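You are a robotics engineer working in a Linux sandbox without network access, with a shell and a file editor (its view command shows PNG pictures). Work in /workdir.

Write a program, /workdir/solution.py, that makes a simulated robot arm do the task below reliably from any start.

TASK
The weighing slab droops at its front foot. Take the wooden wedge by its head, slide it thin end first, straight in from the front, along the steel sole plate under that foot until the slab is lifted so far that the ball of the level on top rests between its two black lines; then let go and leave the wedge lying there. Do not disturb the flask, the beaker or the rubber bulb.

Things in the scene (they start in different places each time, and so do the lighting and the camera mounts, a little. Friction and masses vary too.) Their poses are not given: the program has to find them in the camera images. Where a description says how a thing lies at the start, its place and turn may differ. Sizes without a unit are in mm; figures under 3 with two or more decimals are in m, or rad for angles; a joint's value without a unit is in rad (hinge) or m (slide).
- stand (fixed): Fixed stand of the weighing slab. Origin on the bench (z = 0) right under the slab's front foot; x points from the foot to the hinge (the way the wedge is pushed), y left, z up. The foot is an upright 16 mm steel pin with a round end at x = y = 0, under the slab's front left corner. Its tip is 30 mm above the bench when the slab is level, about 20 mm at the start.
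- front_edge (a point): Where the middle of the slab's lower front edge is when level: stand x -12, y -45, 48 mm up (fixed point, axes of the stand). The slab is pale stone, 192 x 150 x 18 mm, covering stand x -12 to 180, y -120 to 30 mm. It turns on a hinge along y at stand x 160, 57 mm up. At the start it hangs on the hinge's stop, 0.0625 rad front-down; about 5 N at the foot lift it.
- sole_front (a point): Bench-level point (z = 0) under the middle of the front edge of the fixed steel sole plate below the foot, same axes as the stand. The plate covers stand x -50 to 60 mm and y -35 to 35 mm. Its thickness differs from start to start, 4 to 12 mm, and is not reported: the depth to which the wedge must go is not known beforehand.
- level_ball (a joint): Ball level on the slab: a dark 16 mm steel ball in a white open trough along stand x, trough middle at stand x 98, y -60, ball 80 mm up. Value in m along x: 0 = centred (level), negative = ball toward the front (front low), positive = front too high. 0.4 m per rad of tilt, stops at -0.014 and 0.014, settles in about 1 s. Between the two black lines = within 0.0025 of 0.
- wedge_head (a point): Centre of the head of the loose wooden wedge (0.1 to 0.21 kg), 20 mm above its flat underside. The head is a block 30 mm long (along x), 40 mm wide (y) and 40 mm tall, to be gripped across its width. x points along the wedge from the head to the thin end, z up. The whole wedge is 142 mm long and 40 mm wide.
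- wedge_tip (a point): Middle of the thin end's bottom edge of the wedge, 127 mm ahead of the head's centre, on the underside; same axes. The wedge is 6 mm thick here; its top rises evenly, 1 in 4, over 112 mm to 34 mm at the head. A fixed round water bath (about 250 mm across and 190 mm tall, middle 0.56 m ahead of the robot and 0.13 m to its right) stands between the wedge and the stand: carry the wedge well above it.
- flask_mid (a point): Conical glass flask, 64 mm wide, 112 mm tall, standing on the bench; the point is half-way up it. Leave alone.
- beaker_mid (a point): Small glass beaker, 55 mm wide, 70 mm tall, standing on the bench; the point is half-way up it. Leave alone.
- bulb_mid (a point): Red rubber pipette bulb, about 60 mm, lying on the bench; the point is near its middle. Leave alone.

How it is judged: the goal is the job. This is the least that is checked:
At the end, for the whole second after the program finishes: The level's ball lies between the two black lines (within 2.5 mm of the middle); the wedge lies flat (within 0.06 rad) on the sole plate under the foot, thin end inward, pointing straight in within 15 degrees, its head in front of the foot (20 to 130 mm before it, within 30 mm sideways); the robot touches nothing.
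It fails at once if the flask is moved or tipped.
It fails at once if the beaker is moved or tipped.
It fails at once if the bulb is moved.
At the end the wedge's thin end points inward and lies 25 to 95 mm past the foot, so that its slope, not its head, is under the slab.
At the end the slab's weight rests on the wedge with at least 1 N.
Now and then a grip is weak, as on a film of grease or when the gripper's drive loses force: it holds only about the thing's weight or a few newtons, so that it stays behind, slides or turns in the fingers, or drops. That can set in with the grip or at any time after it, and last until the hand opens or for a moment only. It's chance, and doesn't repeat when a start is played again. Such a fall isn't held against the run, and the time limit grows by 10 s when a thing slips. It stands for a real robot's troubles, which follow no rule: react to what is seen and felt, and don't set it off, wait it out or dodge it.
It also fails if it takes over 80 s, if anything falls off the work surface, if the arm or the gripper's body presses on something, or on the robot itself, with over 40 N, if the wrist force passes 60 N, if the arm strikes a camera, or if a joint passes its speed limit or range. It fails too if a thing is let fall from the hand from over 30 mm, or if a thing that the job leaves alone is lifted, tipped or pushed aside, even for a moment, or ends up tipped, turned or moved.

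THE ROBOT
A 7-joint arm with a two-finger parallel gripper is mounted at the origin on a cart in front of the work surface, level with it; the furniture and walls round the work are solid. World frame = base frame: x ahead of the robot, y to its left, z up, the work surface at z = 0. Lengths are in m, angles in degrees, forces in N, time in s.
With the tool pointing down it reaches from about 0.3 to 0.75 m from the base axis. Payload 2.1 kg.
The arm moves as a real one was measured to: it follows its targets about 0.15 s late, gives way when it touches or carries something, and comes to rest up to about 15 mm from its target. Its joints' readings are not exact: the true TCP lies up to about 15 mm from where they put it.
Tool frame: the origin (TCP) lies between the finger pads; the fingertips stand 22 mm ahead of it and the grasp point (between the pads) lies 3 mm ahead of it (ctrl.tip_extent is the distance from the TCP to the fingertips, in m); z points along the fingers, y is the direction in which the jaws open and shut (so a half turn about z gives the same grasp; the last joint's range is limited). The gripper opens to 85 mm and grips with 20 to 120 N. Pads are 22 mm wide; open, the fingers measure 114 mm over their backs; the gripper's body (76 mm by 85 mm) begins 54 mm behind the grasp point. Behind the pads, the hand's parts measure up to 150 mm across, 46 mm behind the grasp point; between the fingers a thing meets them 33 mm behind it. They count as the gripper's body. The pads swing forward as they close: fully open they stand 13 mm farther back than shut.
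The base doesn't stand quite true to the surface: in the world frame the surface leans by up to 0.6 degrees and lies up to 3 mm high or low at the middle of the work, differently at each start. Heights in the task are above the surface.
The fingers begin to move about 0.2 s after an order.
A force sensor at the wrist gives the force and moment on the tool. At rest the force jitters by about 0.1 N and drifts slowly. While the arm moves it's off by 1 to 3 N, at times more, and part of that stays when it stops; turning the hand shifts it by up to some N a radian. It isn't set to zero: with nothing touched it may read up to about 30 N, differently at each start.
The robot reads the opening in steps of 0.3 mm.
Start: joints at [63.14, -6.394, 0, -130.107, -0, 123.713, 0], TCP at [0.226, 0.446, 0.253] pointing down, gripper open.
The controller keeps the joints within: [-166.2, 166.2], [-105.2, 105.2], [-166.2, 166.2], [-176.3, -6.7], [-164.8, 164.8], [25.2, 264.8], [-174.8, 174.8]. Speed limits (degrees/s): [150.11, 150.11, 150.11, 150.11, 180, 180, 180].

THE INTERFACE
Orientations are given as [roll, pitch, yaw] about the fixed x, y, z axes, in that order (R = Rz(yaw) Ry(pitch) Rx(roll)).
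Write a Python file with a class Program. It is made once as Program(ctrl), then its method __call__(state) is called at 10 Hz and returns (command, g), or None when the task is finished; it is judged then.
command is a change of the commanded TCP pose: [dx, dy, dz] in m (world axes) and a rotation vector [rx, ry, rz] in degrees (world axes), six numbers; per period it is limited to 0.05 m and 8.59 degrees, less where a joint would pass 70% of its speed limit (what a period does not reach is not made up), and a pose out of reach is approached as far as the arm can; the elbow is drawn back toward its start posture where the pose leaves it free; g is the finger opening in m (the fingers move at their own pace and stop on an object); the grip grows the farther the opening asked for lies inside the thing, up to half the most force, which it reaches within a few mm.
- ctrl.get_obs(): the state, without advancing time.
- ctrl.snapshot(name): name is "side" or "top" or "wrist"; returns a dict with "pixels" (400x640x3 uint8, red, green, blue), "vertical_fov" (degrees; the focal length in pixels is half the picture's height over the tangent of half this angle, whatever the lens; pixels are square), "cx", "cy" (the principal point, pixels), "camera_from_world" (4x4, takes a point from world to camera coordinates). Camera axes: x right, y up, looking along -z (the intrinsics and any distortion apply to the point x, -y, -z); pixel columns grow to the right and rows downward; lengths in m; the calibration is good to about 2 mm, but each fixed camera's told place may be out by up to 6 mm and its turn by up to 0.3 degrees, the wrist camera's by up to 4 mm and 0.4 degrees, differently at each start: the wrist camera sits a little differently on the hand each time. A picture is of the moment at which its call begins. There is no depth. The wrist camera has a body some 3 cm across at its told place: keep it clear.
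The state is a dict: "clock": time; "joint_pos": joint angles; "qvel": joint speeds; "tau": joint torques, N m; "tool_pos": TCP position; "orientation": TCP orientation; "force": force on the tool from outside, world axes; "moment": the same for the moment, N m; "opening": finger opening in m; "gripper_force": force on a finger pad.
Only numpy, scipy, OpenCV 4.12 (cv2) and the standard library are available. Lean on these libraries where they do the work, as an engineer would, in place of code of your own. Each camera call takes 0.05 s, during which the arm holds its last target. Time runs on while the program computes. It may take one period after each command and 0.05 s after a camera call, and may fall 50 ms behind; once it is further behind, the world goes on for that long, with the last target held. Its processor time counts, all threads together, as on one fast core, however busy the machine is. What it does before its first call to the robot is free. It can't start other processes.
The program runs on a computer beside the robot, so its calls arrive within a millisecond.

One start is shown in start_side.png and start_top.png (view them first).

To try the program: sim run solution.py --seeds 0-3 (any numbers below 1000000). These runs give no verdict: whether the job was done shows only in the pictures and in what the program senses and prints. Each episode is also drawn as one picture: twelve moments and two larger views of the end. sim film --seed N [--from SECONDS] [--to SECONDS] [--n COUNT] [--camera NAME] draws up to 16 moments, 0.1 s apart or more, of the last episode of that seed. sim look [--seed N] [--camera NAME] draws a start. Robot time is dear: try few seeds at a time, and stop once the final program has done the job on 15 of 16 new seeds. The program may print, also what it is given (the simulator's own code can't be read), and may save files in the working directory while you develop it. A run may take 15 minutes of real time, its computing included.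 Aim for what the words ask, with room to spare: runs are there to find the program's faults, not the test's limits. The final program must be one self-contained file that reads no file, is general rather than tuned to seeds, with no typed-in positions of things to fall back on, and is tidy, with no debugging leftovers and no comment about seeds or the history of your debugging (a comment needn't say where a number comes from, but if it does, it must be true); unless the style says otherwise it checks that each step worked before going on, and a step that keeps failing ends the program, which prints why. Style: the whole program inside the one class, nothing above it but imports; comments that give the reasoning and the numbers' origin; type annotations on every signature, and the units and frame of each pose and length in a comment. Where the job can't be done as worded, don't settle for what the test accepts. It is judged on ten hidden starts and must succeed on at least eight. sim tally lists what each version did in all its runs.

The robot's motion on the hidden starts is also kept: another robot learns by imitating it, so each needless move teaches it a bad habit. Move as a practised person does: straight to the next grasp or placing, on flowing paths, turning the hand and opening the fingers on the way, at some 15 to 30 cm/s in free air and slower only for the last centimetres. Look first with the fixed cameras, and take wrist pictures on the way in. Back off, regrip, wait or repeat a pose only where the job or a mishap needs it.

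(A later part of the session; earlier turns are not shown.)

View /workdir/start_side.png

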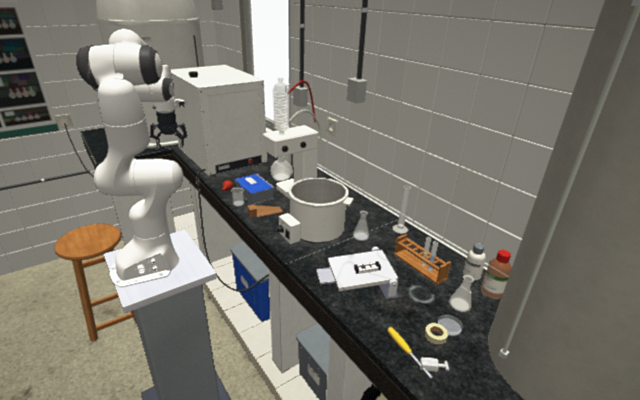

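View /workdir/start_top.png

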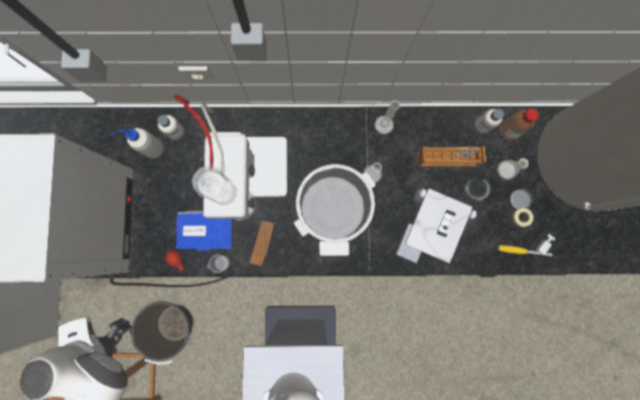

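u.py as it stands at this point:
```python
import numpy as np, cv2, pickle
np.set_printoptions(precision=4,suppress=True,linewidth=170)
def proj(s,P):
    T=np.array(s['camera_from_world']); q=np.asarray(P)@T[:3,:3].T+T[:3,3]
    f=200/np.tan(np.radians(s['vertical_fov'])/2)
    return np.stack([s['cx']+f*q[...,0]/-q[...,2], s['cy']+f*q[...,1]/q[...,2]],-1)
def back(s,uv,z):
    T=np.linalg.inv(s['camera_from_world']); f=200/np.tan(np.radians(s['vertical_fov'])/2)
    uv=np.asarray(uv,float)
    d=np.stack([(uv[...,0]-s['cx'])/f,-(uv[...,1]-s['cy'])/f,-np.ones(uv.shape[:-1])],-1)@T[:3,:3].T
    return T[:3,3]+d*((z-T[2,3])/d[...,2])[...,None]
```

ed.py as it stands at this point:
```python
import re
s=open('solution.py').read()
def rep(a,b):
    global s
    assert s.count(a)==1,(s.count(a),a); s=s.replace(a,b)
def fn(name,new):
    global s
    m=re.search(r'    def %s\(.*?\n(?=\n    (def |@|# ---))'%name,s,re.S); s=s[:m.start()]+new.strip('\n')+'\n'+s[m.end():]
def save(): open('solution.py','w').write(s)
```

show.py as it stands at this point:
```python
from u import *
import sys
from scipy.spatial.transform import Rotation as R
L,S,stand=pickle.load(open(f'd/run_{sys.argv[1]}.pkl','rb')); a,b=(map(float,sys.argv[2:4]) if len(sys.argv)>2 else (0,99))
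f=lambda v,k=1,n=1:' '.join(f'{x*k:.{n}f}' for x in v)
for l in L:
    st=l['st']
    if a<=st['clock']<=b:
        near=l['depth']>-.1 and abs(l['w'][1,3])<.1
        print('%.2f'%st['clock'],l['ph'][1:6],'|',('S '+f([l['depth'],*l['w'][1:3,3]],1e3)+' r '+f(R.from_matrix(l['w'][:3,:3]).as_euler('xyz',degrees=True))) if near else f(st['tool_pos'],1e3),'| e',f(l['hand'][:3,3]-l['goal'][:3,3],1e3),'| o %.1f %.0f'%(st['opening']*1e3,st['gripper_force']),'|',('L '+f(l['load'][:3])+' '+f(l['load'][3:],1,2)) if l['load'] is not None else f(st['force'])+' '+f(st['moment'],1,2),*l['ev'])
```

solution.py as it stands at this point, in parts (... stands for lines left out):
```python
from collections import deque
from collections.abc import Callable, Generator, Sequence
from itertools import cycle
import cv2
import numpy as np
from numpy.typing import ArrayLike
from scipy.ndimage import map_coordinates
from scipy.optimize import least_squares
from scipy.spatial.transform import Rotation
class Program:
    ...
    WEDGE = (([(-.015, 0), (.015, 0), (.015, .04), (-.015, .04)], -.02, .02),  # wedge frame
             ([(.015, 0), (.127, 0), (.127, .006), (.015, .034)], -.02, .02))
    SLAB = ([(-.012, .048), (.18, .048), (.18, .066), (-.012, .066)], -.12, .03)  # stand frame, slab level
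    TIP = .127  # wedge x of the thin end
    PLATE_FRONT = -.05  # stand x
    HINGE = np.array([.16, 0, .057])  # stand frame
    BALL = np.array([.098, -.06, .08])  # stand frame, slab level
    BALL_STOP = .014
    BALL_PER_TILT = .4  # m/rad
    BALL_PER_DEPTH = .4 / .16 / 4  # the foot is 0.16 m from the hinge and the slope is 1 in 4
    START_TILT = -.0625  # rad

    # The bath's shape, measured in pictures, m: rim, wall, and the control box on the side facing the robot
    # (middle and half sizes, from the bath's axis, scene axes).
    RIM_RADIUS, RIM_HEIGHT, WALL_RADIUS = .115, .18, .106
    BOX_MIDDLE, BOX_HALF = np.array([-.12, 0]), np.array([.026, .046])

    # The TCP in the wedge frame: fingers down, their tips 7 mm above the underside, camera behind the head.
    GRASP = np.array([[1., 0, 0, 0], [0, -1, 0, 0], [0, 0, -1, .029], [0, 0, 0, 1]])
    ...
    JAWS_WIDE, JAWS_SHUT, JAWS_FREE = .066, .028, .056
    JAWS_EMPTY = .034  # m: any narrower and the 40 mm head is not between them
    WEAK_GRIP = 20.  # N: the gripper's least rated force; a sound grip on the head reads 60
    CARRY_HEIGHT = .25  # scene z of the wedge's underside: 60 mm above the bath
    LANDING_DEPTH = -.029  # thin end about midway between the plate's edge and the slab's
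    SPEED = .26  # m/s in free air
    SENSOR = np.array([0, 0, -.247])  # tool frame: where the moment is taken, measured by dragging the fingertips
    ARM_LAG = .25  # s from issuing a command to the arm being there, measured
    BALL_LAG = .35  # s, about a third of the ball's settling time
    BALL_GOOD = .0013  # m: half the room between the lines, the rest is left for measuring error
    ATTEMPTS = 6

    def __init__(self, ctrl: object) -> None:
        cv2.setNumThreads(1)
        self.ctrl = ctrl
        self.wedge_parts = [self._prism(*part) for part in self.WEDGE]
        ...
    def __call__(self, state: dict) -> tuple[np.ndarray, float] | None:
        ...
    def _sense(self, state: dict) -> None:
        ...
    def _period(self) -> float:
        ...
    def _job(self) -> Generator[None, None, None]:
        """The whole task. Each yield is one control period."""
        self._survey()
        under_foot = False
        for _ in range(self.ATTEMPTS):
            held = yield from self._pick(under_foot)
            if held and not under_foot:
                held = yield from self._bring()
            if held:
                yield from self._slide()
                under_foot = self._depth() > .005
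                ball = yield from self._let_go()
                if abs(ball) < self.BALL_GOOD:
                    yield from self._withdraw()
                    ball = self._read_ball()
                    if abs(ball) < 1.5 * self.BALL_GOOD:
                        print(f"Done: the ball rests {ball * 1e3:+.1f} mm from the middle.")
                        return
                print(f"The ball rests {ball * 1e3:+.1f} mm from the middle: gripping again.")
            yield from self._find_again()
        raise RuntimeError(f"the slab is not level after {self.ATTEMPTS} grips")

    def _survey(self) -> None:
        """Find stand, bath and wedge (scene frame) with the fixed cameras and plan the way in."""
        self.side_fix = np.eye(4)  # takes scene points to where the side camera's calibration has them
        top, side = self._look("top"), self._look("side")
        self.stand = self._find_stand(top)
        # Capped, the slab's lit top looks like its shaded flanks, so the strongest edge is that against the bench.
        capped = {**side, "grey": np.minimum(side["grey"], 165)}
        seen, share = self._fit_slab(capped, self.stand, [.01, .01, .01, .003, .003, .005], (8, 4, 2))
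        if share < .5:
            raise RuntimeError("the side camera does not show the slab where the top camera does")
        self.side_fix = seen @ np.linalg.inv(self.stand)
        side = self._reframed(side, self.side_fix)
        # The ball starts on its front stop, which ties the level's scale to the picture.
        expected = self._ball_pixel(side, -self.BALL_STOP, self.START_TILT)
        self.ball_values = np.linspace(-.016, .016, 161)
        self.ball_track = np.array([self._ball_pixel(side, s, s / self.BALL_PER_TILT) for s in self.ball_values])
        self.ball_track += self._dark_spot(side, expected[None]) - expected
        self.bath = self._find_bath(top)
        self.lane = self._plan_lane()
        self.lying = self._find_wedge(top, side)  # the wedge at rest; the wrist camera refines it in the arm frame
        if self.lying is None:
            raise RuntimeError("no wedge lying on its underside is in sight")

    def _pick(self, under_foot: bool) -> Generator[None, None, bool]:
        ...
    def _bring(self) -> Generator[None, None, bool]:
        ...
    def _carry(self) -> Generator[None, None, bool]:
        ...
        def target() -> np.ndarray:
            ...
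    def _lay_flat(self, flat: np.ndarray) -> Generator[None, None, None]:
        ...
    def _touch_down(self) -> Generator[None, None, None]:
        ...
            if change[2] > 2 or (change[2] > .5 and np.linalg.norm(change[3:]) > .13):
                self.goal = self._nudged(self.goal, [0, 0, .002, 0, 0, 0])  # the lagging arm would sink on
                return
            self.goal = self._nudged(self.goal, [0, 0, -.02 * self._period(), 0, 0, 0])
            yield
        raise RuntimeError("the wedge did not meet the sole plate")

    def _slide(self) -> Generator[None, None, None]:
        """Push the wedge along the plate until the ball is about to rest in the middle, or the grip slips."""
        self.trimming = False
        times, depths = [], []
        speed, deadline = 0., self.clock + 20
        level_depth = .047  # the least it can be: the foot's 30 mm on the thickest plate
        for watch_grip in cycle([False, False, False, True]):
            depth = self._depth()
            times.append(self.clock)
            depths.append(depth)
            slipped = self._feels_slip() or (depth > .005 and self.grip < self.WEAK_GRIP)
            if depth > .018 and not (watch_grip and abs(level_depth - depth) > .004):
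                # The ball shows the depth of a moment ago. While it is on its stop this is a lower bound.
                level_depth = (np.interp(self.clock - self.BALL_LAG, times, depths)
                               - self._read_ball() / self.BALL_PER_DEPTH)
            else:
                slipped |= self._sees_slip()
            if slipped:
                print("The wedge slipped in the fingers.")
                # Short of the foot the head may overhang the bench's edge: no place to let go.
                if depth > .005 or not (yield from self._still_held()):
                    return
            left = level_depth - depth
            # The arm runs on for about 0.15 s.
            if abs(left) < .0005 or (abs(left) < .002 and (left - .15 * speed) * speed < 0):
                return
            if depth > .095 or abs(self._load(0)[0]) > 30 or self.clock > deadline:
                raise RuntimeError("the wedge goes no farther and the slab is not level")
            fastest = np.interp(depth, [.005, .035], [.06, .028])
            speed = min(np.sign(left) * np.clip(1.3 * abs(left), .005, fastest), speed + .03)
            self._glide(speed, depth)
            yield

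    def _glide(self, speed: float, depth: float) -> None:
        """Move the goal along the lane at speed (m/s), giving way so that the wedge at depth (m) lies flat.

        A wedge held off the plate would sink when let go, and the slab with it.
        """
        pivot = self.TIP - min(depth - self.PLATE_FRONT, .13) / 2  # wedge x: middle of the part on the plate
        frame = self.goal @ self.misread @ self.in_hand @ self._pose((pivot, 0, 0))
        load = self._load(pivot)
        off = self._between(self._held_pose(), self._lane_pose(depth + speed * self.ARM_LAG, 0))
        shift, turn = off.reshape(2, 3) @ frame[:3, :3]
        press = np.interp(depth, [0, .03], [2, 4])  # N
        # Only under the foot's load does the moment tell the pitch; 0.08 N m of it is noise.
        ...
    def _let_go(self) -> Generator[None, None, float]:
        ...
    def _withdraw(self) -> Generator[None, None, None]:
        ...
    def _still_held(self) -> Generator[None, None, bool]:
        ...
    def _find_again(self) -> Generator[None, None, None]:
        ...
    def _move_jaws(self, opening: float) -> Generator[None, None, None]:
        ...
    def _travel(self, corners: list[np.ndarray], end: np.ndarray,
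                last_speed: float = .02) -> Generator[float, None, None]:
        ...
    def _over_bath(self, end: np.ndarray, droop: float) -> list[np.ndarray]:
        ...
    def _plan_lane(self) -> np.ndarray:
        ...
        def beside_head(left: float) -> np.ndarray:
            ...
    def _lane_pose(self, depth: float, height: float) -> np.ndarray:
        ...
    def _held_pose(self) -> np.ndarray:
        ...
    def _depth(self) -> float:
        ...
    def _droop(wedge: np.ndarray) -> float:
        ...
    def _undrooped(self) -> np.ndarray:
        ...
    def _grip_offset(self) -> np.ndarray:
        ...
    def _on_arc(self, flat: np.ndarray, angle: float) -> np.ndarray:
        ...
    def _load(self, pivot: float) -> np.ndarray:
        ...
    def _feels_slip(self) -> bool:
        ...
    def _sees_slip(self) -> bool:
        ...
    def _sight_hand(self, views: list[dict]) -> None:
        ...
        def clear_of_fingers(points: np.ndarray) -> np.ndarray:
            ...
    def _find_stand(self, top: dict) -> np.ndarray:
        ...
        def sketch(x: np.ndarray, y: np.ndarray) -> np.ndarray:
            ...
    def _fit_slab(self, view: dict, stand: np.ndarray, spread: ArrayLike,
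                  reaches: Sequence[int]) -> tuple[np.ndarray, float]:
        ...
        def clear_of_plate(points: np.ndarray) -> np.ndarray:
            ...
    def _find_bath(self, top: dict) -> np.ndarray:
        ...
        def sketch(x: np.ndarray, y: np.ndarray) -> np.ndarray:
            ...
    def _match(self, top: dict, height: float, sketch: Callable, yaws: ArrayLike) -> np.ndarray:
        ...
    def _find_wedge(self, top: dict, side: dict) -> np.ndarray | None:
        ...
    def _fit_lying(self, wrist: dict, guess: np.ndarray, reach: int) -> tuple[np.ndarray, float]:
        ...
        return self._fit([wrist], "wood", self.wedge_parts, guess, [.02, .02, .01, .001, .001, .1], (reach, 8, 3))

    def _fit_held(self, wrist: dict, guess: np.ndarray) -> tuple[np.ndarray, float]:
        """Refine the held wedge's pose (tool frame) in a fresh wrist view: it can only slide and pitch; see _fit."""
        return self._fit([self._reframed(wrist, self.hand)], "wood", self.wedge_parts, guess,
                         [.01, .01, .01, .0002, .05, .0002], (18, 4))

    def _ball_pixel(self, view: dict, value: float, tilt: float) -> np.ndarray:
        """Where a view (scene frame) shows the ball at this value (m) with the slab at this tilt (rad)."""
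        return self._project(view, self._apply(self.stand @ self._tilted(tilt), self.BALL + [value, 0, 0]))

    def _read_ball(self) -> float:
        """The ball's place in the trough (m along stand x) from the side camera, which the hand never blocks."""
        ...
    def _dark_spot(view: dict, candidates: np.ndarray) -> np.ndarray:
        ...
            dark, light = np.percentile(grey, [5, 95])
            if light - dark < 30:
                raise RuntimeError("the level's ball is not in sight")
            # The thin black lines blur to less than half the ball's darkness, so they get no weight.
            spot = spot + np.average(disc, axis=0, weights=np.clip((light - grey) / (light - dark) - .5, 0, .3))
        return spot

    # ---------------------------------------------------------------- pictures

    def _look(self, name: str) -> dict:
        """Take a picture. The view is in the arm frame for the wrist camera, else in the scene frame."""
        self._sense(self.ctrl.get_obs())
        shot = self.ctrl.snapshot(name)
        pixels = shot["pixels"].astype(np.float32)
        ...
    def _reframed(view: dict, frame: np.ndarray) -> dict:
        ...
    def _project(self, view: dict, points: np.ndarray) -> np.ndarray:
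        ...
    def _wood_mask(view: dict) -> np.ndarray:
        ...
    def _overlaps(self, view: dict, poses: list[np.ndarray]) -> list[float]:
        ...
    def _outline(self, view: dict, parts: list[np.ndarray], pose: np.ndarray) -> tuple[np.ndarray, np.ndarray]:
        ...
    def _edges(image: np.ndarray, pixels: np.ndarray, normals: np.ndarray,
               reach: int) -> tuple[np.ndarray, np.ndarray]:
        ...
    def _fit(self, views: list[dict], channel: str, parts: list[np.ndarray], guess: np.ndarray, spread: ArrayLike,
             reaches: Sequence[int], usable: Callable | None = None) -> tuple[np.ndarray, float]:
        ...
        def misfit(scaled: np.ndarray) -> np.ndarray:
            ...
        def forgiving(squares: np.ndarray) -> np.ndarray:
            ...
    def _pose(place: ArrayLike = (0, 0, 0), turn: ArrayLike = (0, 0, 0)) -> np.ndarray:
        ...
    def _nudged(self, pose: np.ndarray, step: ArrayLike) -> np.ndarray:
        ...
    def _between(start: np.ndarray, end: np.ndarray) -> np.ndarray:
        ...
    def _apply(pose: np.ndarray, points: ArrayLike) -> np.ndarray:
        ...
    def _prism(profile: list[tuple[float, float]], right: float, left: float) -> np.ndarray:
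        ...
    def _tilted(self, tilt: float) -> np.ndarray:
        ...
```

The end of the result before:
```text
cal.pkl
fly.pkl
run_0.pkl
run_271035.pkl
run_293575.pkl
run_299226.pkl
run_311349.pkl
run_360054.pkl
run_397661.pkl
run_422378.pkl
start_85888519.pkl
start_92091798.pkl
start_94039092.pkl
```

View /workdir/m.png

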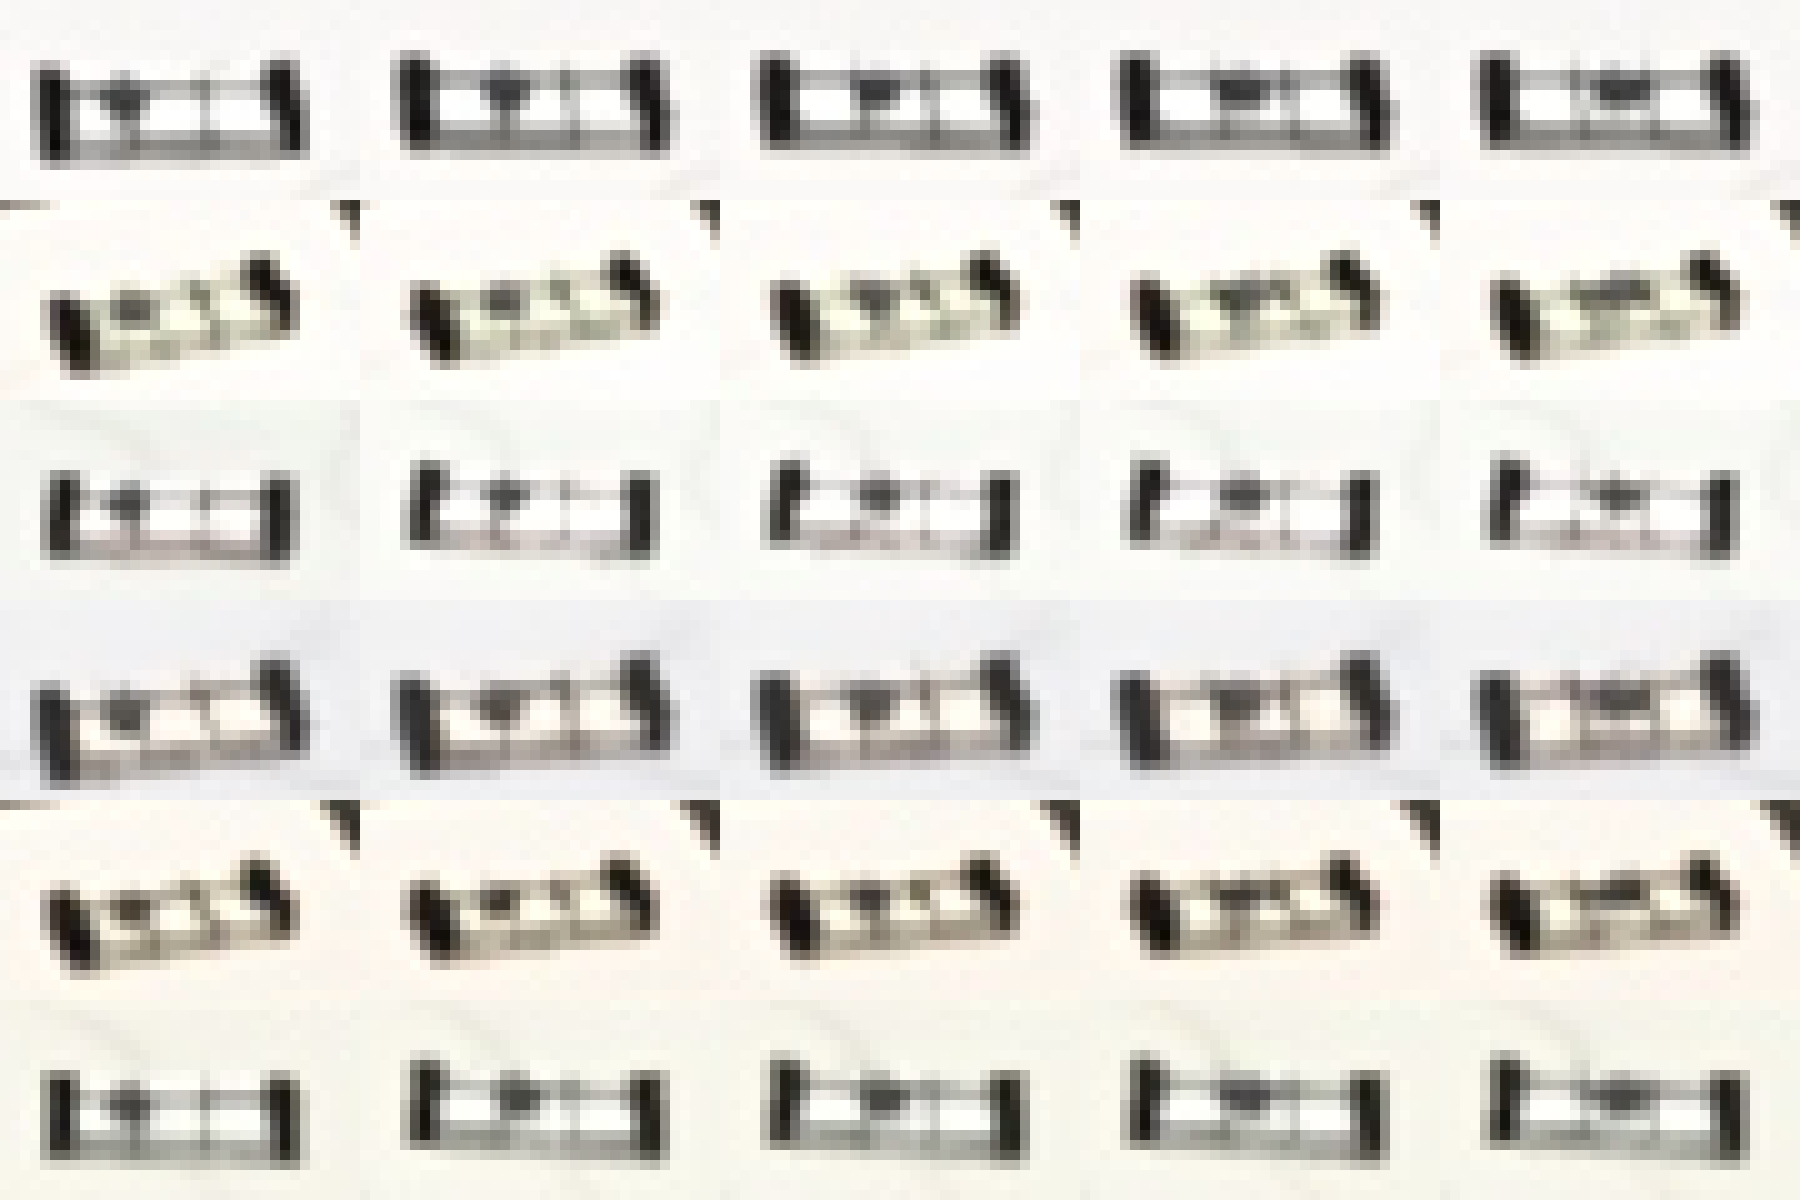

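```bash
cd /workdir; cat > be.py <<'E'
from u import *
import sys
from scipy.ndimage import map_coordinates,gaussian_filter,shift
from solution import Program as P
p=P.__new__(P)
X,Y=np.mgrid[-.045:.0451:.0005,-.012:.0121:.0015]
def strip(v,g,tilt,off=0):
    uv=p._project(v,p._apply(p.stand@p._tilted(tilt),p.BALL+np.stack([X,Y,0*X],-1)))+off
    return map_coordinates(g,[uv[...,1],uv[...,0]],order=1)
G=lambda v:cv2.cvtColor(cv2.imdecode(v['pixels'],1),cv2.COLOR_RGB2GRAY).astype('f')
truth={422378:None,293575:0,271035:-.4,397661:0,311349:-.6,360054:.1,299226:-.6}
img=np.full((800,1800,3),255,'u1'); rows=[]
for j,k in enumerate(truth):
    L,S,stand=pickle.load(open(f'd/run_{k}.pkl','rb')); p.stand=stand
    V=[(t,v,w) for t,n,v,h,w in S if n=='side']; v=V[-1][1]; g0=G(V[0][1])
    e=p._ball_pixel(v,-.014,-.0625); off=p._dark_spot({'grey':g0},e[None])-e
    A=strip(v,g0,-.0625,off); x=X[:,0]
    B=np.where(X<-.002,np.roll(A,-46,0),A); dark=A[abs(x+.014)<.006].min()
    al=np.clip((B-A)/np.maximum(B-dark,10),0,1)*(abs(X+.014)<.0115)
    c=(al*X).sum()/al.sum()
    ss=np.arange(-.0145,.0121,.0001); M=np.array([B+(dark-B)*shift(al,((s+.014)/.0005,0),order=1) for s in ss])
    win=(abs(x)<.021)
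    R=[]
    for t,v,w in V[1:]:
        g=G(v); s=-.004
        for _ in range(2):
            I=strip(v,g,s/.4,off); d=(M-I)[:,win]; d=gaussian_filter(d-d.mean(1,keepdims=True),(0,2,2)); s=ss[np.argmin((d**2).sum((1,2)))]
        R.append((t,s*1e3,1e3*p._apply(np.linalg.inv(stand)@w,[.127,0,0])[0]))
    R=np.array(R); tr=[l['st']['clock'] for l in L if l['ph']=='_let_go'][0]
    r=R[(R[:,0]<tr-.1)]; T=np.array([l['st']['clock'] for l in L]); D=np.array([l['depth'] for l in L])*1e3
    r=r[r[:,1]>-12.5]
    print(k,'off',off.round(2),'c %.1f'%(c*1e3),'truth',truth[k],'end',R[-4:,1].round(1),'\n  ball',r[:,1].round(1),'rest',R[(R[:,0]>=tr-.01)][:4,1].round(1),'at %.1f'%D[T<tr-.15][-1],'\n  level',(np.interp(r[:,0]-.35,T,D)-r[:,1]/.625).round(1))
    rows.append(np.hstack([A.T,B.T,al.T*255,I.T,M[np.argmin(abs(ss-s))].T]))
cv2.imwrite('m.png',cv2.resize(np.vstack(rows),None,fx=2,fy=6))
E
python be.py
```

View /workdir/m.png

```text
422378 off [-0.25  0.31] c -14.1 truth None end [-3.5 -3.8 -4.2 -4.3] 
  ball [-9.4 -8.  -6.2 -5.4 -4.4 -3.8 -2.3 -1.2] rest [1.1 1.1 0.9 0.8] at 59.0 
  level [56.1 56.9 57.2 58.7 59.3 59.9 58.7 58. ]
293575 off [-0.26  0.18] c -14.4 truth 0 end [0.6 0.6 0.4 0.3] 
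  ball [-12.3 -10.3 -10.2  -6.4  -5.3  -3.8  -3.1  -2.5  -0.7] rest [ 0.1  0.1  0.1 -0.5] at 52.4 
  level [49.2 49.2 51.1 48.9 49.6 49.8 51.  52.  50.6]
271035 off [-0.31  0.51] c -14.8 truth -0.4 end [-0.  -0.   0.1  0.1] 
  ball [-10.6  -8.4  -6.4  -3.4  -2.8  -2.2  -0.9  -0.1] rest [1.7 1.7 1.3 1.2] at 59.0 
  level [57.2 56.6 56.5 56.8 57.6 58.  57.  56.5]
397661 off [-0.03  0.27] c -14.5 truth 0 end [0.1 0.1 0.2 0.2] 
  ball [-11.3  -9.7  -8.6  -6.1  -5.3  -4.6  -3.5  -1.3] rest [0.4 0.4 0.3 0.1] at 53.1 
  level [49.8 50.4 50.7 50.5 51.4 52.5 54.3 52.1]
311349 off [-0.12  0.33] c -14.1 truth -0.6 end [-0.  -0.  -0.2 -0.4] 
  ball [-12.2  -9.1  -7.2  -6.1  -3.6  -2.5  -2. ] rest [-0.  -0.  -0.2 -0.4] at 55.5 
  level [54.1 52.9 52.5 53.8 54.9 54.9 55.5]
360054 off [-0.14  0.5 ] c -14.3 truth 0.1 end [0.2 0.2 0.2 0.2] 
  ball [-11.6  -9.8  -8.2  -5.6  -4.8  -4.1  -3.6  -3.2  -2.3  -1.2] rest [0.7 0.7 0.6 0.2] at 60.2 
  level [57.3 57.4 57.8 58.3 58.8 59.2 59.7 60.4 60.2 59.4]
299226 off [-0.58  0.35] c -14.5 truth -0.6 end [ 0.1 -0.1 -0.1 -0.2] 
  ball [-12.4  -8.3  -6.   -4.4  -2.8  -2.1   0.4   2.    4.2   4.9   5.    5.5   5.5   5.5   3.9   2.9   1.1] rest [-3.1 -4.  -4.5 -4.8] at 60.6 
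  level [66.9 66.1 65.2 65.5 65.7 66.9 64.6 63.2 61.4 60.7 60.7 59.8 59.7 59.7 61.9 61.8 63.3]
[ WARN:0@17.718] global loadsave.cpp:1063 imwrite_ Unsupported depth image for selected encoder is fallbacked to CV_8U.
```

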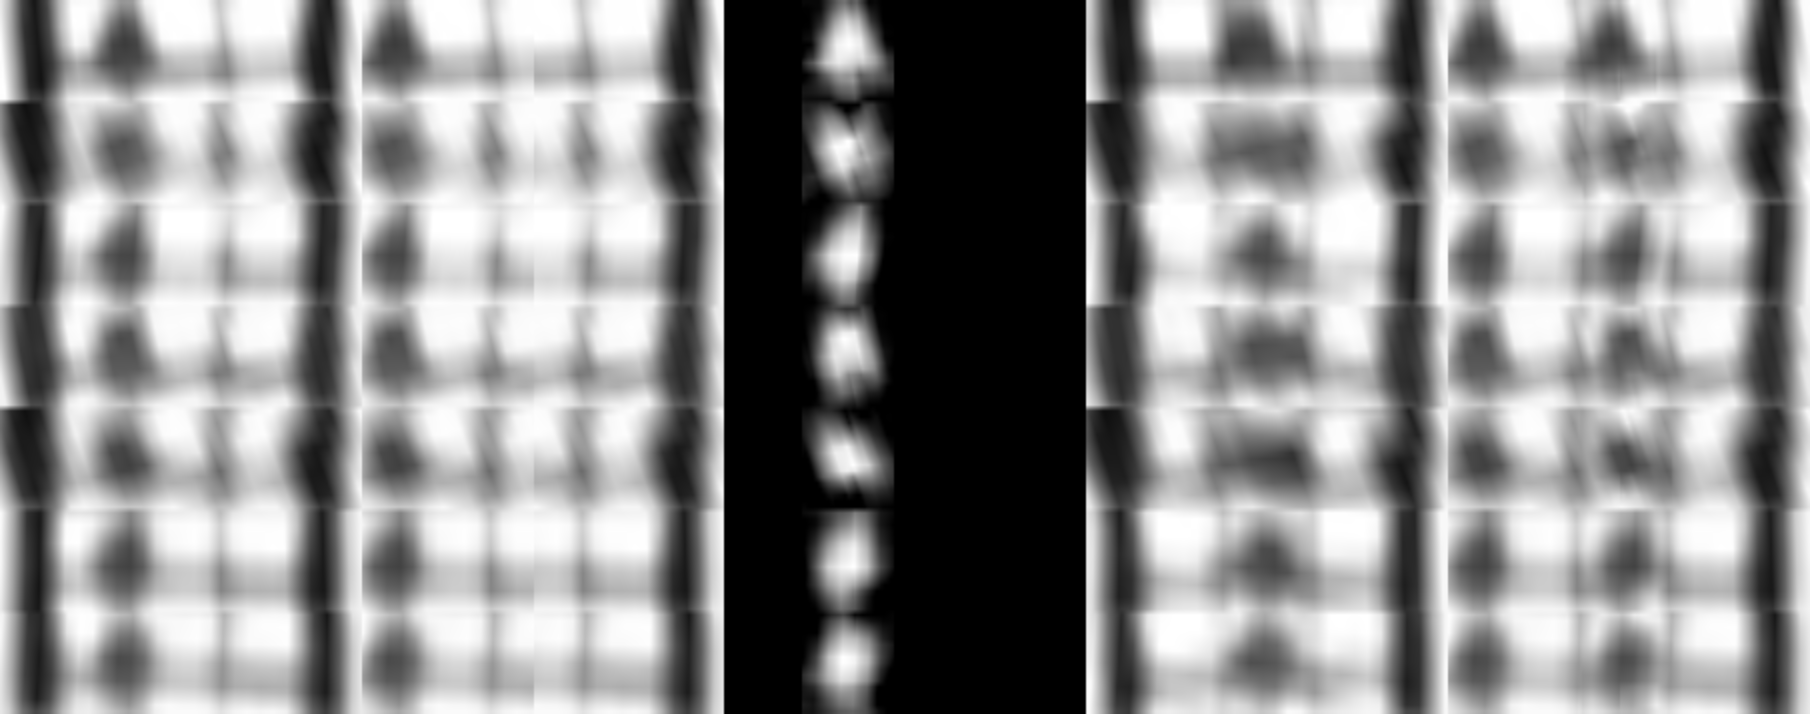

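```bash
cd /workdir; python - <<'E'
import ed
from ed import *
a=ed.s.index("        # The ball starts on its front stop, which"); b=ed.s.index("        self.bath = self._find_bath")
ed.s=ed.s[:a]+"        self._learn_level(side)\n"+ed.s[b:]
a=ed.s.index("    def _ball_pixel"); b=ed.s.index("    # ---------------------------------------------------------------- pictures")
ed.s=ed.s[:a]+'''    # ---------------------------------------------------------------- the level

    def _trough(self, side: dict, tilt: float) -> np.ndarray:
        """The side view's brightness over TROUGH, with the slab at this tilt (rad)."""
        uv = self._project(side, self._apply(self.stand @ self._tilted(tilt), self.BALL + self.TROUGH))
        return map_coordinates(side["grey"], [uv[..., 1], uv[..., 0]], order=1)

    def _pattern(self, trough: np.ndarray) -> np.ndarray:
        """What is compared of a trough picture: its inside, smoothed, less the rails that run all along it."""
        inside = trough[abs(self.TROUGH[:, 0, 0]) < .021]
        return gaussian_filter(inside - inside.mean(axis=0), (4, 2))

    def _learn_level(self, side: dict) -> None:
        """Work out from the first side view, with the ball on its front stop, how each ball value would look.

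        The ball is 5 pixels across and runs together with the black lines, which would drag its centroid.
        """
        x = self.TROUGH[..., 0]
        start = self._trough(side, self.START_TILT)
        # The empty front half looks like the rear half: the lines are 23 mm apart, as measured in wrist pictures.
        empty = np.where(x < -.002, np.roll(start, -round(.023 / self.BALL_STEP), axis=0), start)
        dark = start[abs(x + self.BALL_STOP) < .006].min()
        if np.median(start[abs(x - .01) < .012]) - dark < 30:
            raise RuntimeError("the level's ball is not in sight")
        cover = np.clip((empty - start) / np.maximum(empty - dark, 10), 0, 1) * (abs(x + self.BALL_STOP) < .0115)
        self.ball_patterns = np.array([self._pattern(empty + (dark - empty) * np.roll(cover, steps, axis=0))
                                       for steps in range(round(2 * self.BALL_STOP / self.BALL_STEP))])

    def _read_ball(self) -> float:
        """The ball's place in the trough (m along stand x), by the side camera: the hand hides it from above."""
        side, ball = self._look("side"), 0.
        for _ in range(2):  # the first reading gives the slab's tilt for the second
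            misfits = (self.ball_patterns - self._pattern(self._trough(side, ball / self.BALL_PER_TILT))) ** 2
            ball = np.argmin(misfits.sum(axis=(1, 2))) * self.BALL_STEP - self.BALL_STOP
        return ball

'''+ed.s[b:]
rep('import map_coordinates','import gaussian_filter, map_coordinates')
rep('''    # The bath's shape''','''    # Points on the level at the ball's height, m from the trough's middle, slab axes.
    BALL_STEP = .00025
    TROUGH = np.stack(np.mgrid[-.045:.045:BALL_STEP, -.0135:.014:.0015, 0:1], axis=-1)[:, :, 0]

    # The bath's shape''')
rep("BALL_GOOD = .0013  # m: half the room between the lines, the rest is left for measuring error","BALL_GOOD = .0016  # m: of the 2.5 mm allowed, the rest is left for the reading's error of about 0.5 mm")
rep("1.5 * self.BALL_GOOD","self.BALL_GOOD + self.BALL_STEP")
fn('_slide','''
    def _slide(self) -> Generator[None, None, None]:
        """Push the wedge along the plate until the ball is about to rest in the middle, or the grip slips."""
        self.trimming = False
        deadline = self.clock + 15
        level_depth = .047  # the least it can be: the foot's 30 mm on the thickest plate
        if self._depth() > self.BALL_DEPTH:
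            level_depth = self._depth() - self._read_ball() / self.BALL_PER_DEPTH
        if level_depth < self._depth() - .002:
            # In too far. The fingers have play, so draw well back and finish with a push as usual.
            while self._depth() > level_depth - .004 and self.clock < deadline and not self._feels_slip():
                self._glide(-.022, self._depth())
                yield
        times, depths, speed = [], [], 0.
        for watch_grip in cycle([False, False, False, True]):
            depth = self._depth()
            times.append(self.clock)
            depths.append(depth)
            slipped = self._feels_slip() or (depth > self.SAFE_DEPTH and self.grip < self.WEAK_GRIP)
            if depth < self.BALL_DEPTH or (watch_grip and level_depth - depth > .004):
                slipped |= self._sees_slip()
            else:
                # The ball shows the depth of a moment ago. While it is on its stop this gives a lower bound.
                then = np.interp(self.clock - self.BALL_LAG, times, depths)
                level_depth += .6 * (then - self._read_ball() / self.BALL_PER_DEPTH - level_depth)
            if slipped:
                print("The grip slipped while sliding.")
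                if depth > self.SAFE_DEPTH or not (yield from self._still_held()):
                    return
            left, push = level_depth - depth, -self._load(0)[0]
            if left < .15 * speed:  # the arm runs on for about 0.15 s
                return
            if depth > .095 or push > 30 or self.clock > deadline:
                raise RuntimeError("the wedge goes no farther and the slab is not level")
            # Slow down as the ball nears the middle, but not while the arm is still taking up the load.
            slowest, fastest = .005 if push > 2 else .013, np.interp(depth, [.005, .035], [.06, .028])
            speed = min(np.clip(1.4 * left, slowest, fastest), speed + .03)
            self._glide(speed, depth)
            yield
''')
rep('''    SPEED =''','''    SAFE_DEPTH = .005  # from here the foot pins a loose wedge; before, its head may overhang the bench's edge
    BALL_DEPTH = .018  # the ball is watched from here: on the thickest plate it leaves its stop at 0.025
    SPEED =''')
rep('self._depth() > .005','self._depth() > self.SAFE_DEPTH')
save()
E
cat > be.py <<'E'
from u import *
import time
from solution import Program as P
p=P.__new__(P)
G=lambda v:cv2.cvtColor(cv2.imdecode(v['pixels'],1),cv2.COLOR_RGB2GRAY).astype('f')
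for k,tr in {293575:0,271035:-.4,397661:0,311349:-.6,360054:.1,299226:-.6}.items():
    L,S,p.stand=pickle.load(open(f'd/run_{k}.pkl','rb')); V=[v for t,n,v,h,w in S if n=='side']
    t=time.time();p._learn_level({**V[-1],'grey':G(V[0])}); t=time.time()-t;o=[]
    for v in V[-3:]:
        p._look=lambda n:{**v,'grey':G(v)}; o.append(p._read_ball()*1e3)
    print(tr,np.round(o,2),t)
E
python be.py; cat solution.py harness.txt > dev.py; for s in 6 7 8 9; do sim run dev.py --seeds $s; done
```

```text
0 [0.25 0.25 0.  ] 0.03302764892578125
-0.4 [0. 0. 0.] 0.02797389030456543
0 [0.   0.   0.25] 0.027918100357055664
-0.6 [-0.25 -0.25 -0.5 ] 0.05360889434814453
0.1 [0.25 0.25 0.25] 0.028896331787109375
-0.6 [-0.25 -0.25 -0.25] 0.03511524200439453
seed 6: ran (16.47 s, 0.47 s of it while the program computed)
  peaks (forces smoothed over 0.04 s; joint_speed as a share of its limit): {'wrist_N': 9.73, 'joint_speed': 0.56}
  printed:
    release t=11.7 depth 58 head [-69.  -0.  10.] [ 0.  -0.1 -0. ] droop 0.5 -0.0 lane [0. 0. 0.]
    Done: the ball rests +0.0 mm from the middle.
    end t=13.4
    TRUTH ball -0.2 (line gap 23.1)
    log 422378
seed 6 drawn, picture: /workdir/pics/film_15_6.png
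1 run
seed 7: ran (16.58 s, 0.48 s of it while the program computed)
  peaks (forces smoothed over 0.04 s; joint_speed as a share of its limit): {'wrist_N': 8.09, 'joint_speed': 0.57}
  printed:
    release t=11.8 depth 61 head [-66.  -0.   9.] [ 0.   0.3 -0. ] droop 0.6 0.2 lane [0. 0. 0.]
    Done: the ball rests +0.8 mm from the middle.
    end t=13.6
    TRUTH ball 0.6 (line gap 23.3)
    log 403413
seed 7 drawn, picture: /workdir/pics/film_16_7.png
1 run
seed 8: ran (17.22 s, 0.57 s of it while the program computed)
  peaks (forces smoothed over 0.04 s; joint_speed as a share of its limit): {'wrist_N': 8.42, 'joint_speed': 0.45}
  printed:
    release t=12.4 depth 65 head [-62.  -0.   7.] [ 0.   0.6 -0. ] droop 0.4 0.3 lane [0. 0. 0.]
    Done: the ball rests -1.0 mm from the middle.
    end t=14.2
    TRUTH ball -0.2 (line gap 23.1)
    log 307559
seed 8 drawn, picture: /workdir/pics/film_17_8.png
1 run
seed 9: ran (16.42 s, 0.38 s of it while the program computed)
  peaks (forces smoothed over 0.04 s; joint_speed as a share of its limit): {'wrist_N': 8.41, 'joint_speed': 0.49}
  printed:
    release t=11.6 depth 57 head [-70.  -0.  10.] [ 0. -0. -0.] droop 0.5 0.3 lane [0. 0. 0.]
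    Done: the ball rests -0.3 mm from the middle.
    end t=13.3
    TRUTH ball 0.4 (line gap 23.1)
    log 358264
seed 9 drawn, picture: /workdir/pics/film_18_9.png
1 run
```

```bash
cd /workdir; cat > slip.sh <<'E'
# seed, trigger expression, duration, opening
cat solution.py harness.txt > devslip.py; cat >> devslip.py <<F
    TRUTH=False; t0=None; over=False
    def tamper(s,r):
        if r is None: return r
        ph=s.log[-1]['ph']; x,y,z=s.hand[:3,3]; d=s._depth()
        if s.t0 is None and ($2): s.t0=s.clock; print('loosened at %.1f'%s.clock)
        if s.t0 is not None and (r[1]>.05 or s.clock>s.t0+$3): s.over=True
        return (r[0],$4) if s.t0 is not None and not s.over else r
F
sim run devslip.py --seeds $1 | tee o.txt
E
bash slip.sh 10 "ph=='_carry' and z>.06" 99 .0402; python show.py $(awk '/log /{print $2}' o.txt) 4 13 | cut -c1-170
```

```text
seed 10: ran (14.41 s, 0.21 s of it while the program computed)
  peaks (forces smoothed over 0.04 s; joint_speed as a share of its limit): {'wrist_N': 7.61, 'joint_speed': 0.38}
  printed:
    loosened at 4.3
    release t=11.4 depth 59 head [-68.  -0.  11.] [ 0.  1. -0.] droop 0.5 1.1 lane [0. 0. 0.]
    Done: the ball rests +0.3 mm from the middle.
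    end t=13.0
    log 392281
seed 10 drawn, picture: /workdir/pics/film_19_10.png
1 run
4.13 carry | 430.8 28.3 41.8 | e 7.6 -1.1 -92.1 | o 40.0 59 | 2.4 9.8 0.7 -0.31 0.23 -0.11 fit1 [-0.3  2.8 26.6] [-1.1 -0. ] 0.76
4.28 carry | 432.5 30.4 74.9 | e 9.1 -0.2 -98.0 | o 40.0 59 | 1.8 9.0 2.4 -0.30 0.19 -0.12 fit1 [-0.3  2.8 26.6] [-1.1 -0. ] 0.76
4.43 carry | 429.5 32.3 120.7 | e 6.2 2.4 -91.2 | o 40.0 59 | 2.3 8.0 3.4 -0.30 0.21 -0.12 fit1 [-0.2  2.8 26.6] [-1.1 -0. ] 0.76
4.58 carry | 423.1 32.9 165.1 | e 2.2 15.6 -83.1 | o 40.0 59 | 1.8 7.6 3.6 -0.31 0.24 -0.13 fit1 [-0.3  2.8 26.6] [-1.1 -0. ] 0.76
4.73 carry | 419.6 32.8 205.9 | e 4.3 45.2 -66.0 | o 40.3 35 | 2.1 9.2 3.0 -0.20 0.24 -0.14 fit1 [-0.2  2.8 26.5] [-1. -0.] 0.79
4.88 carry | 418.7 22.9 243.7 | e 10.6 72.8 -35.0 | o 40.3 35 | 2.1 12.1 3.8 -0.11 0.21 -0.17 fit1 [-0.2  2.8 26.5] [-1. -0.] 0.80
5.03 carry | 415.6 -5.8 271.5 | e 14.8 82.4 -7.5 | o 40.3 35 | 0.9 7.6 4.6 -0.21 0.25 -0.20
5.18 carry | 410.5 -45.4 282.2 | e 17.0 81.1 3.4 | o 40.3 35 | 1.1 9.3 3.2 -0.30 0.30 -0.24 fit2 [ -9.4 -12.7  24.5] [-1.1 -0.2] 0.91
5.33 carry | 404.3 -85.2 281.5 | e 19.3 86.2 8.8 | o 40.3 35 | 3.2 7.5 2.6 -0.30 0.32 -0.26 fit1 [ 0.   2.8 26.6] [-0.7 -0. ] 0.77
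5.48 carry | 396.4 -123.1 281.1 | e 18.9 87.1 25.2 | o 40.3 35 | 2.6 9.0 2.8 -0.18 0.29 -0.27 fit2 [-11.4 -11.2  23.7] [-1.1 -0.4] 0.95
5.63 carry | 384.7 -165.7 278.1 | e 11.9 74.3 50.1 | o 40.3 35 | 2.9 8.8 3.4 -0.30 0.27 -0.29 fit2 [-11.5 -10.8  24.6] [-1.1 -0.6] 0.96
5.78 carry | S -89.1 80.2 240.7 r 0.9 0.5 5.9 | e 2.5 54.4 71.3 | o 40.3 35 | 2.0 7.6 2.4 -0.33 0.39 -0.31 fit1 [-0.2  2.9 26.5] [-1. -0.] 0.79
5.93 carry | S -71.0 53.7 216.6 r 0.3 0.6 2.0 | e -0.2 38.1 83.5 | o 40.3 35 | 1.9 8.1 4.1 -0.26 0.32 -0.32 fit2 [-11.5 -10.6  24.6] [-1.1 -0.8] 0.94
6.08 carry | S -58.0 34.7 181.4 r -0.7 0.7 0.1 | e -0.6 28.9 83.1 | o 40.3 35 | 1.7 8.6 3.3 -0.21 0.31 -0.31 fit2 [-11.8 -10.3  25.2] [-1.1 -0.9] 0.94
6.23 carry | S -50.0 22.8 143.2 r -0.9 0.9 -0.7 | e -1.0 24.1 72.4 | o 40.3 35 | 1.9 7.5 2.1 -0.14 0.29 -0.32 fit1 [-0.3  2.9 26.5] [-1. -0.] 0.80
6.38 carry | S -44.1 11.0 108.6 r -0.8 1.0 -0.8 | e -2.1 17.2 58.8 | o 40.3 35 | 2.5 7.7 1.7 -0.17 0.26 -0.31 fit2 [-12.7  -9.1  24.5] [-1.1 -1. ] 0.93
6.53 carry | S -38.9 0.8 76.3 r -0.7 1.0 -0.8 | e -5.9 7.9 44.2 | o 40.3 35 | 2.0 8.9 1.6 -0.15 0.29 -0.31 fit2 [-11.9  -8.7  26.3] [-1.1 -1.2] 0.93
6.68 carry | S -35.9 -5.1 52.8 r -0.7 0.9 -0.9 | e -7.8 1.1 29.2 | o 40.3 35 | 2.9 7.5 1.7 -0.14 0.29 -0.32 fit1 [-0.3  2.9 26.4] [-1. -0.] 0.79
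6.83 carry | S -33.4 -6.3 36.2 r -0.7 0.9 -0.8 | e -6.2 -1.5 14.4 | o 40.3 35 | 2.2 8.8 2.8 -0.11 0.24 -0.30 fit2 [-12.3  -7.7  25.6] [-1.1 -1.2] 0.93
6.98 touch | S -31.7 -4.8 24.5 r -0.7 0.8 -0.7 | e -3.8 -1.5 5.6 | o 40.3 35 | L -0.2 1.3 0.0 -0.23 -0.03 -0.13
7.08 touch | S -30.5 -4.1 20.4 r -0.6 0.8 -0.7 | e -2.5 -1.6 3.6 | o 40.3 35 | L -0.1 0.1 0.5 0.05 0.04 -0.00
7.18 touch | S -29.5 -3.0 18.3 r -0.5 0.6 -0.7 | e -1.2 -1.5 3.5 | o 40.3 35 | L 0.3 0.3 0.5 -0.03 0.14 -0.05
7.28 touch | S -29.0 -2.3 16.6 r -0.3 0.5 -0.5 | e -0.4 -1.4 3.8 | o 40.3 35 | L 0.1 -0.6 0.9 0.17 0.18 0.07
7.38 touch | S -28.5 -2.0 15.2 r -0.1 0.3 -0.4 | e 0.1 -1.4 4.4 | o 40.3 35 | L -0.1 0.2 0.5 -0.06 0.07 -0.03
7.48 touch | S -28.2 -1.6 13.7 r -0.0 0.3 -0.3 | e 0.5 -1.3 4.9 | o 40.3 35 | L -0.0 0.3 0.4 -0.09 0.06 -0.03
7.58 touch | S -28.1 -1.3 11.9 r 0.1 0.2 -0.2 | e 0.8 -1.2 5.1 | o 40.3 35 | L -0.2 -0.0 0.2 -0.02 -0.02 -0.00
7.68 touch | S -28.1 -0.9 9.9 r 0.1 0.1 -0.2 | e 1.0 -0.9 5.2 | o 40.3 35 | L 0.7 0.1 0.1 -0.04 0.20 -0.02
7.78 slide | S -27.3 -0.6 8.4 r 0.2 -0.1 -0.1 | e -0.6 0.8 1.4 | o 40.3 35 | L -0.6 0.1 3.0 -0.07 0.12 -0.02 fit1 [-0.2  2.9 26.4] [-0.5 -0. ] 0.80
7.93 slide | S -26.0 -0.1 7.8 r 0.3 -0.4 -0.2 | e -6.4 6.4 -0.3 | o 40.3 35 | L -0.8 -0.1 3.5 -0.01 0.11 0.00 fit1 [-0.2  2.9 26.4] [-0.4 -0. ] 0.80
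8.08 slide | S -24.7 0.1 8.2 r 0.4 -0.5 -0.2 | e -12.3 11.7 -0.4 | o 40.3 35 | L -0.8 0.0 1.4 -0.06 -0.02 -0.02 fit1 [-0.3  2.9 26.4] [-0.8 -0. ] 0.80
8.23 slide | S -16.9 0.6 9.7 r 0.5 -1.0 -0.2 | e -13.2 13.3 0.7 | o 40.3 35 | L -1.1 -0.1 0.3 0.02 -0.19 0.01 fit1 [-0.3  2.8 26.4] [-1. -0.] 0.79
8.38 slide | S -5.0 0.8 10.0 r 0.4 -1.5 -0.2 | e -11.0 11.8 1.4 | o 40.3 35 | L -0.3 0.3 -0.0 -0.10 -0.06 -0.04 fit1 [-0.3  2.8 26.4] [-1. -0.] 0.79
8.53 slide | S 4.8 0.7 9.6 r 0.4 -1.2 0.1 | e -10.2 11.1 1.3 | o 40.3 35 | L -0.2 -0.2 -0.2 0.03 -0.03 0.01 fit1 [-0.3  2.8 26.4] [-1. -0.] 0.79
8.68 slide | S 14.2 0.4 9.4 r 0.3 -0.9 0.3 | e -8.4 9.2 1.7 | o 40.3 35 | L -0.3 -0.4 -0.7 0.08 -0.06 0.02 fit1 [-0.3  2.8 26.4] [-1.1 -0. ] 0.80
8.83 slide | S 18.9 0.2 10.0 r 0.4 -0.1 0.5 | e -9.1 9.6 2.7 | o 40.3 35 | L -3.3 -0.1 1.2 -0.08 0.12 -0.01 fit1 [-0.4  2.8 26.4] [-1.1 -0. ] 0.80
8.98 slide | S 22.1 0.1 10.6 r 0.5 0.4 0.7 | e -9.3 9.6 2.7 | o 40.3 35 | L -6.2 -0.1 4.8 -0.20 0.38 -0.00 ball -14.0
9.13 slide | S 26.9 0.2 10.6 r 0.5 0.6 0.9 | e -7.5 8.3 2.2 | o 40.3 35 | L -6.5 0.3 5.8 -0.26 0.42 -0.03 ball -14.0
9.28 slide | S 31.4 0.2 10.7 r 0.5 0.7 1.1 | e -5.6 6.8 2.0 | o 40.3 35 | L -6.4 0.2 5.1 -0.20 0.23 -0.01 ball -14.0
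9.43 slide | S 35.0 0.4 10.7 r 0.4 0.8 1.1 | e -3.8 5.6 1.8 | o 40.3 35 | L -5.9 -0.1 4.9 -0.10 0.19 0.02 fit1 [-0.2  2.8 26.3] [-0.5 -0. ] 0.79
9.58 slide | S 37.9 0.6 10.7 r 0.3 0.9 1.0 | e -3.0 5.3 1.8 | o 40.3 35 | L -5.9 0.3 4.4 -0.15 0.04 0.00 ball -13.8
9.73 slide | S 39.9 0.7 10.7 r 0.3 1.0 0.8 | e -3.2 5.8 1.8 | o 40.3 35 | L -5.6 0.5 4.5 -0.19 0.05 -0.01 ball -13.5
9.88 slide | S 41.9 0.8 10.7 r 0.3 1.0 0.6 | e -3.8 6.6 1.9 | o 40.3 35 | L -6.0 0.2 4.2 -0.08 -0.10 0.02 ball -13.0
10.03 slide | S 44.2 0.8 10.7 r 0.2 1.0 0.5 | e -3.7 6.7 2.0 | o 40.3 35 | L -6.0 0.3 4.0 -0.11 -0.10 0.02 fit1 [-0.2  2.8 26.4] [-0.4 -0. ] 0.80
10.18 slide | S 47.0 0.7 10.7 r 0.2 1.0 0.4 | e -3.2 6.3 2.1 | o 40.3 35 | L -5.9 0.3 4.3 -0.10 -0.06 0.02 ball -10.5
10.33 slide | S 49.6 0.5 10.7 r 0.2 1.0 0.3 | e -2.6 5.6 2.1 | o 40.3 35 | L -5.5 0.4 4.3 -0.14 0.05 0.01 ball -9.0
10.48 slide | S 51.9 0.4 10.6 r 0.1 1.0 0.2 | e -1.9 4.9 2.0 | o 40.3 35 | L -5.2 0.5 4.3 -0.16 0.10 0.00 ball -7.8
10.63 slide | S 53.8 0.2 10.6 r 0.1 0.9 0.1 | e -1.3 4.2 2.0 | o 40.3 35 | L -5.5 0.4 4.4 -0.16 0.01 0.00 fit1 [-0.2  2.8 26.4] [-0.3 -0. ] 0.80
10.78 slide | S 55.3 0.1 10.6 r 0.1 1.0 0.1 | e -0.8 3.6 1.9 | o 40.3 35 | L -5.4 0.3 4.9 -0.14 0.07 0.02 ball -4.8
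10.93 slide | S 56.5 0.1 10.6 r 0.1 1.0 0.0 | e -0.5 3.3 1.8 | o 40.3 35 | L -5.5 0.4 4.5 -0.16 -0.01 0.01 ball -3.8
11.08 slide | S 57.3 0.0 10.6 r 0.1 1.0 0.0 | e -0.5 3.2 1.7 | o 40.3 35 | L -5.4 0.2 4.4 -0.10 -0.02 0.02 ball -3.2
11.23 slide | S 58.0 -0.0 10.6 r 0.1 1.0 -0.0 | e -0.5 3.1 1.7 | o 40.3 35 | L -5.2 0.3 4.2 -0.16 0.02 0.01 ball -2.0
11.38 move_ | S 58.8 -0.0 10.6 r 0.0 1.0 -0.0 | e 3.3 -0.3 1.6 | o 40.3 35 | L -5.3 0.2 4.1 -0.15 -0.04 0.01 ball -1.0
11.53 move_ | S 59.5 -0.1 10.6 r 0.0 1.0 -0.0 | e 3.9 -0.8 1.6 | o 40.3 35 | L -5.0 0.6 4.4 -0.23 0.03 -0.01
11.63 move_ | S 59.5 -0.1 10.5 r 0.0 1.0 -0.0 | e 3.8 -0.8 1.5 | o 40.3 35 | L -2.6 0.5 4.5 -0.17 0.04 -0.02
11.73 let_g | S 59.7 -0.3 10.2 r 0.0 1.0 -0.1 | e 3.8 -1.2 1.3 | o 53.6 0 | L 0.1 0.1 2.0 -0.00 0.07 -0.00 ball 0.5
11.88 let_g | S 60.4 -0.6 10.1 r 0.1 0.9 -0.1 | e 4.2 -1.8 1.2 | o 55.9 0 | L -0.1 0.1 1.9 -0.01 0.02 -0.01 ball 0.3
12.03 withd | S 60.5 -0.5 10.1 r 0.1 1.0 -0.1 | e 4.3 -1.8 -12.4 | o 55.9 0 | L 0.0 0.2 1.8 -0.07 0.03 -0.02 ball 0.3
12.18 withd | S 60.5 -0.4 10.0 r 0.1 1.0 -0.1 | e 4.6 -1.4 -39.4 | o 55.9 0 | L -0.2 0.1 1.6 -0.03 -0.02 -0.01
12.28 withd | S 63.1 -0.6 12.1 r -0.0 0.7 -0.1 | e 8.0 -0.7 -52.5 | o 55.9 0 | L 0.4 -0.3 0.1 0.09 0.04 0.03
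12.38 withd | S 67.2 -0.5 23.5 r -0.0 0.2 -0.0 | e 14.5 1.6 -51.9 | o 55.9 0 | L 0.2 0.5 0.2 -0.11 -0.05 -0.04
12.48 withd | S 69.0 -0.9 45.7 r 0.1 0.0 -0.0 | e 19.5 5.8 -36.1 | o 55.9 0 | L 0.1 0.2 1.3 0.00 0.03 -0.02
12.58 withd | S 68.9 -4.7 68.1 r 0.2 0.0 -0.2 | e 19.7 7.2 -17.8 | o 55.9 0 | L 0.1 0.2 3.2 -0.00 0.16 -0.01
12.68 withd | S 68.0 -12.0 82.2 r 0.2 0.1 -0.7 | e 15.7 4.5 -5.9 | o 55.9 0 | L 1.1 -0.0 2.8 0.01 0.43 0.00
12.78 withd | S 67.5 -19.4 86.5 r 0.1 0.1 -1.3 | e 10.8 -0.0 -2.2 | o 55.9 0 | L 0.4 0.2 3.2 -0.10 0.26 -0.03
12.88 withd | S 67.2 -23.9 86.5 r 0.1 0.2 -1.6 | e 7.7 -3.2 -2.3 | o 55.9 0 | L 0.5 -0.2 2.2 0.01 0.22 0.02
12.98 job | S 67.3 -25.1 86.6 r 0.0 0.2 -1.7 | e 6.9 -4.1 -2.2 | o 55.9 0 | L 0.3 0.2 1.9 -0.07 0.16 -0.02 ball 0.3
```

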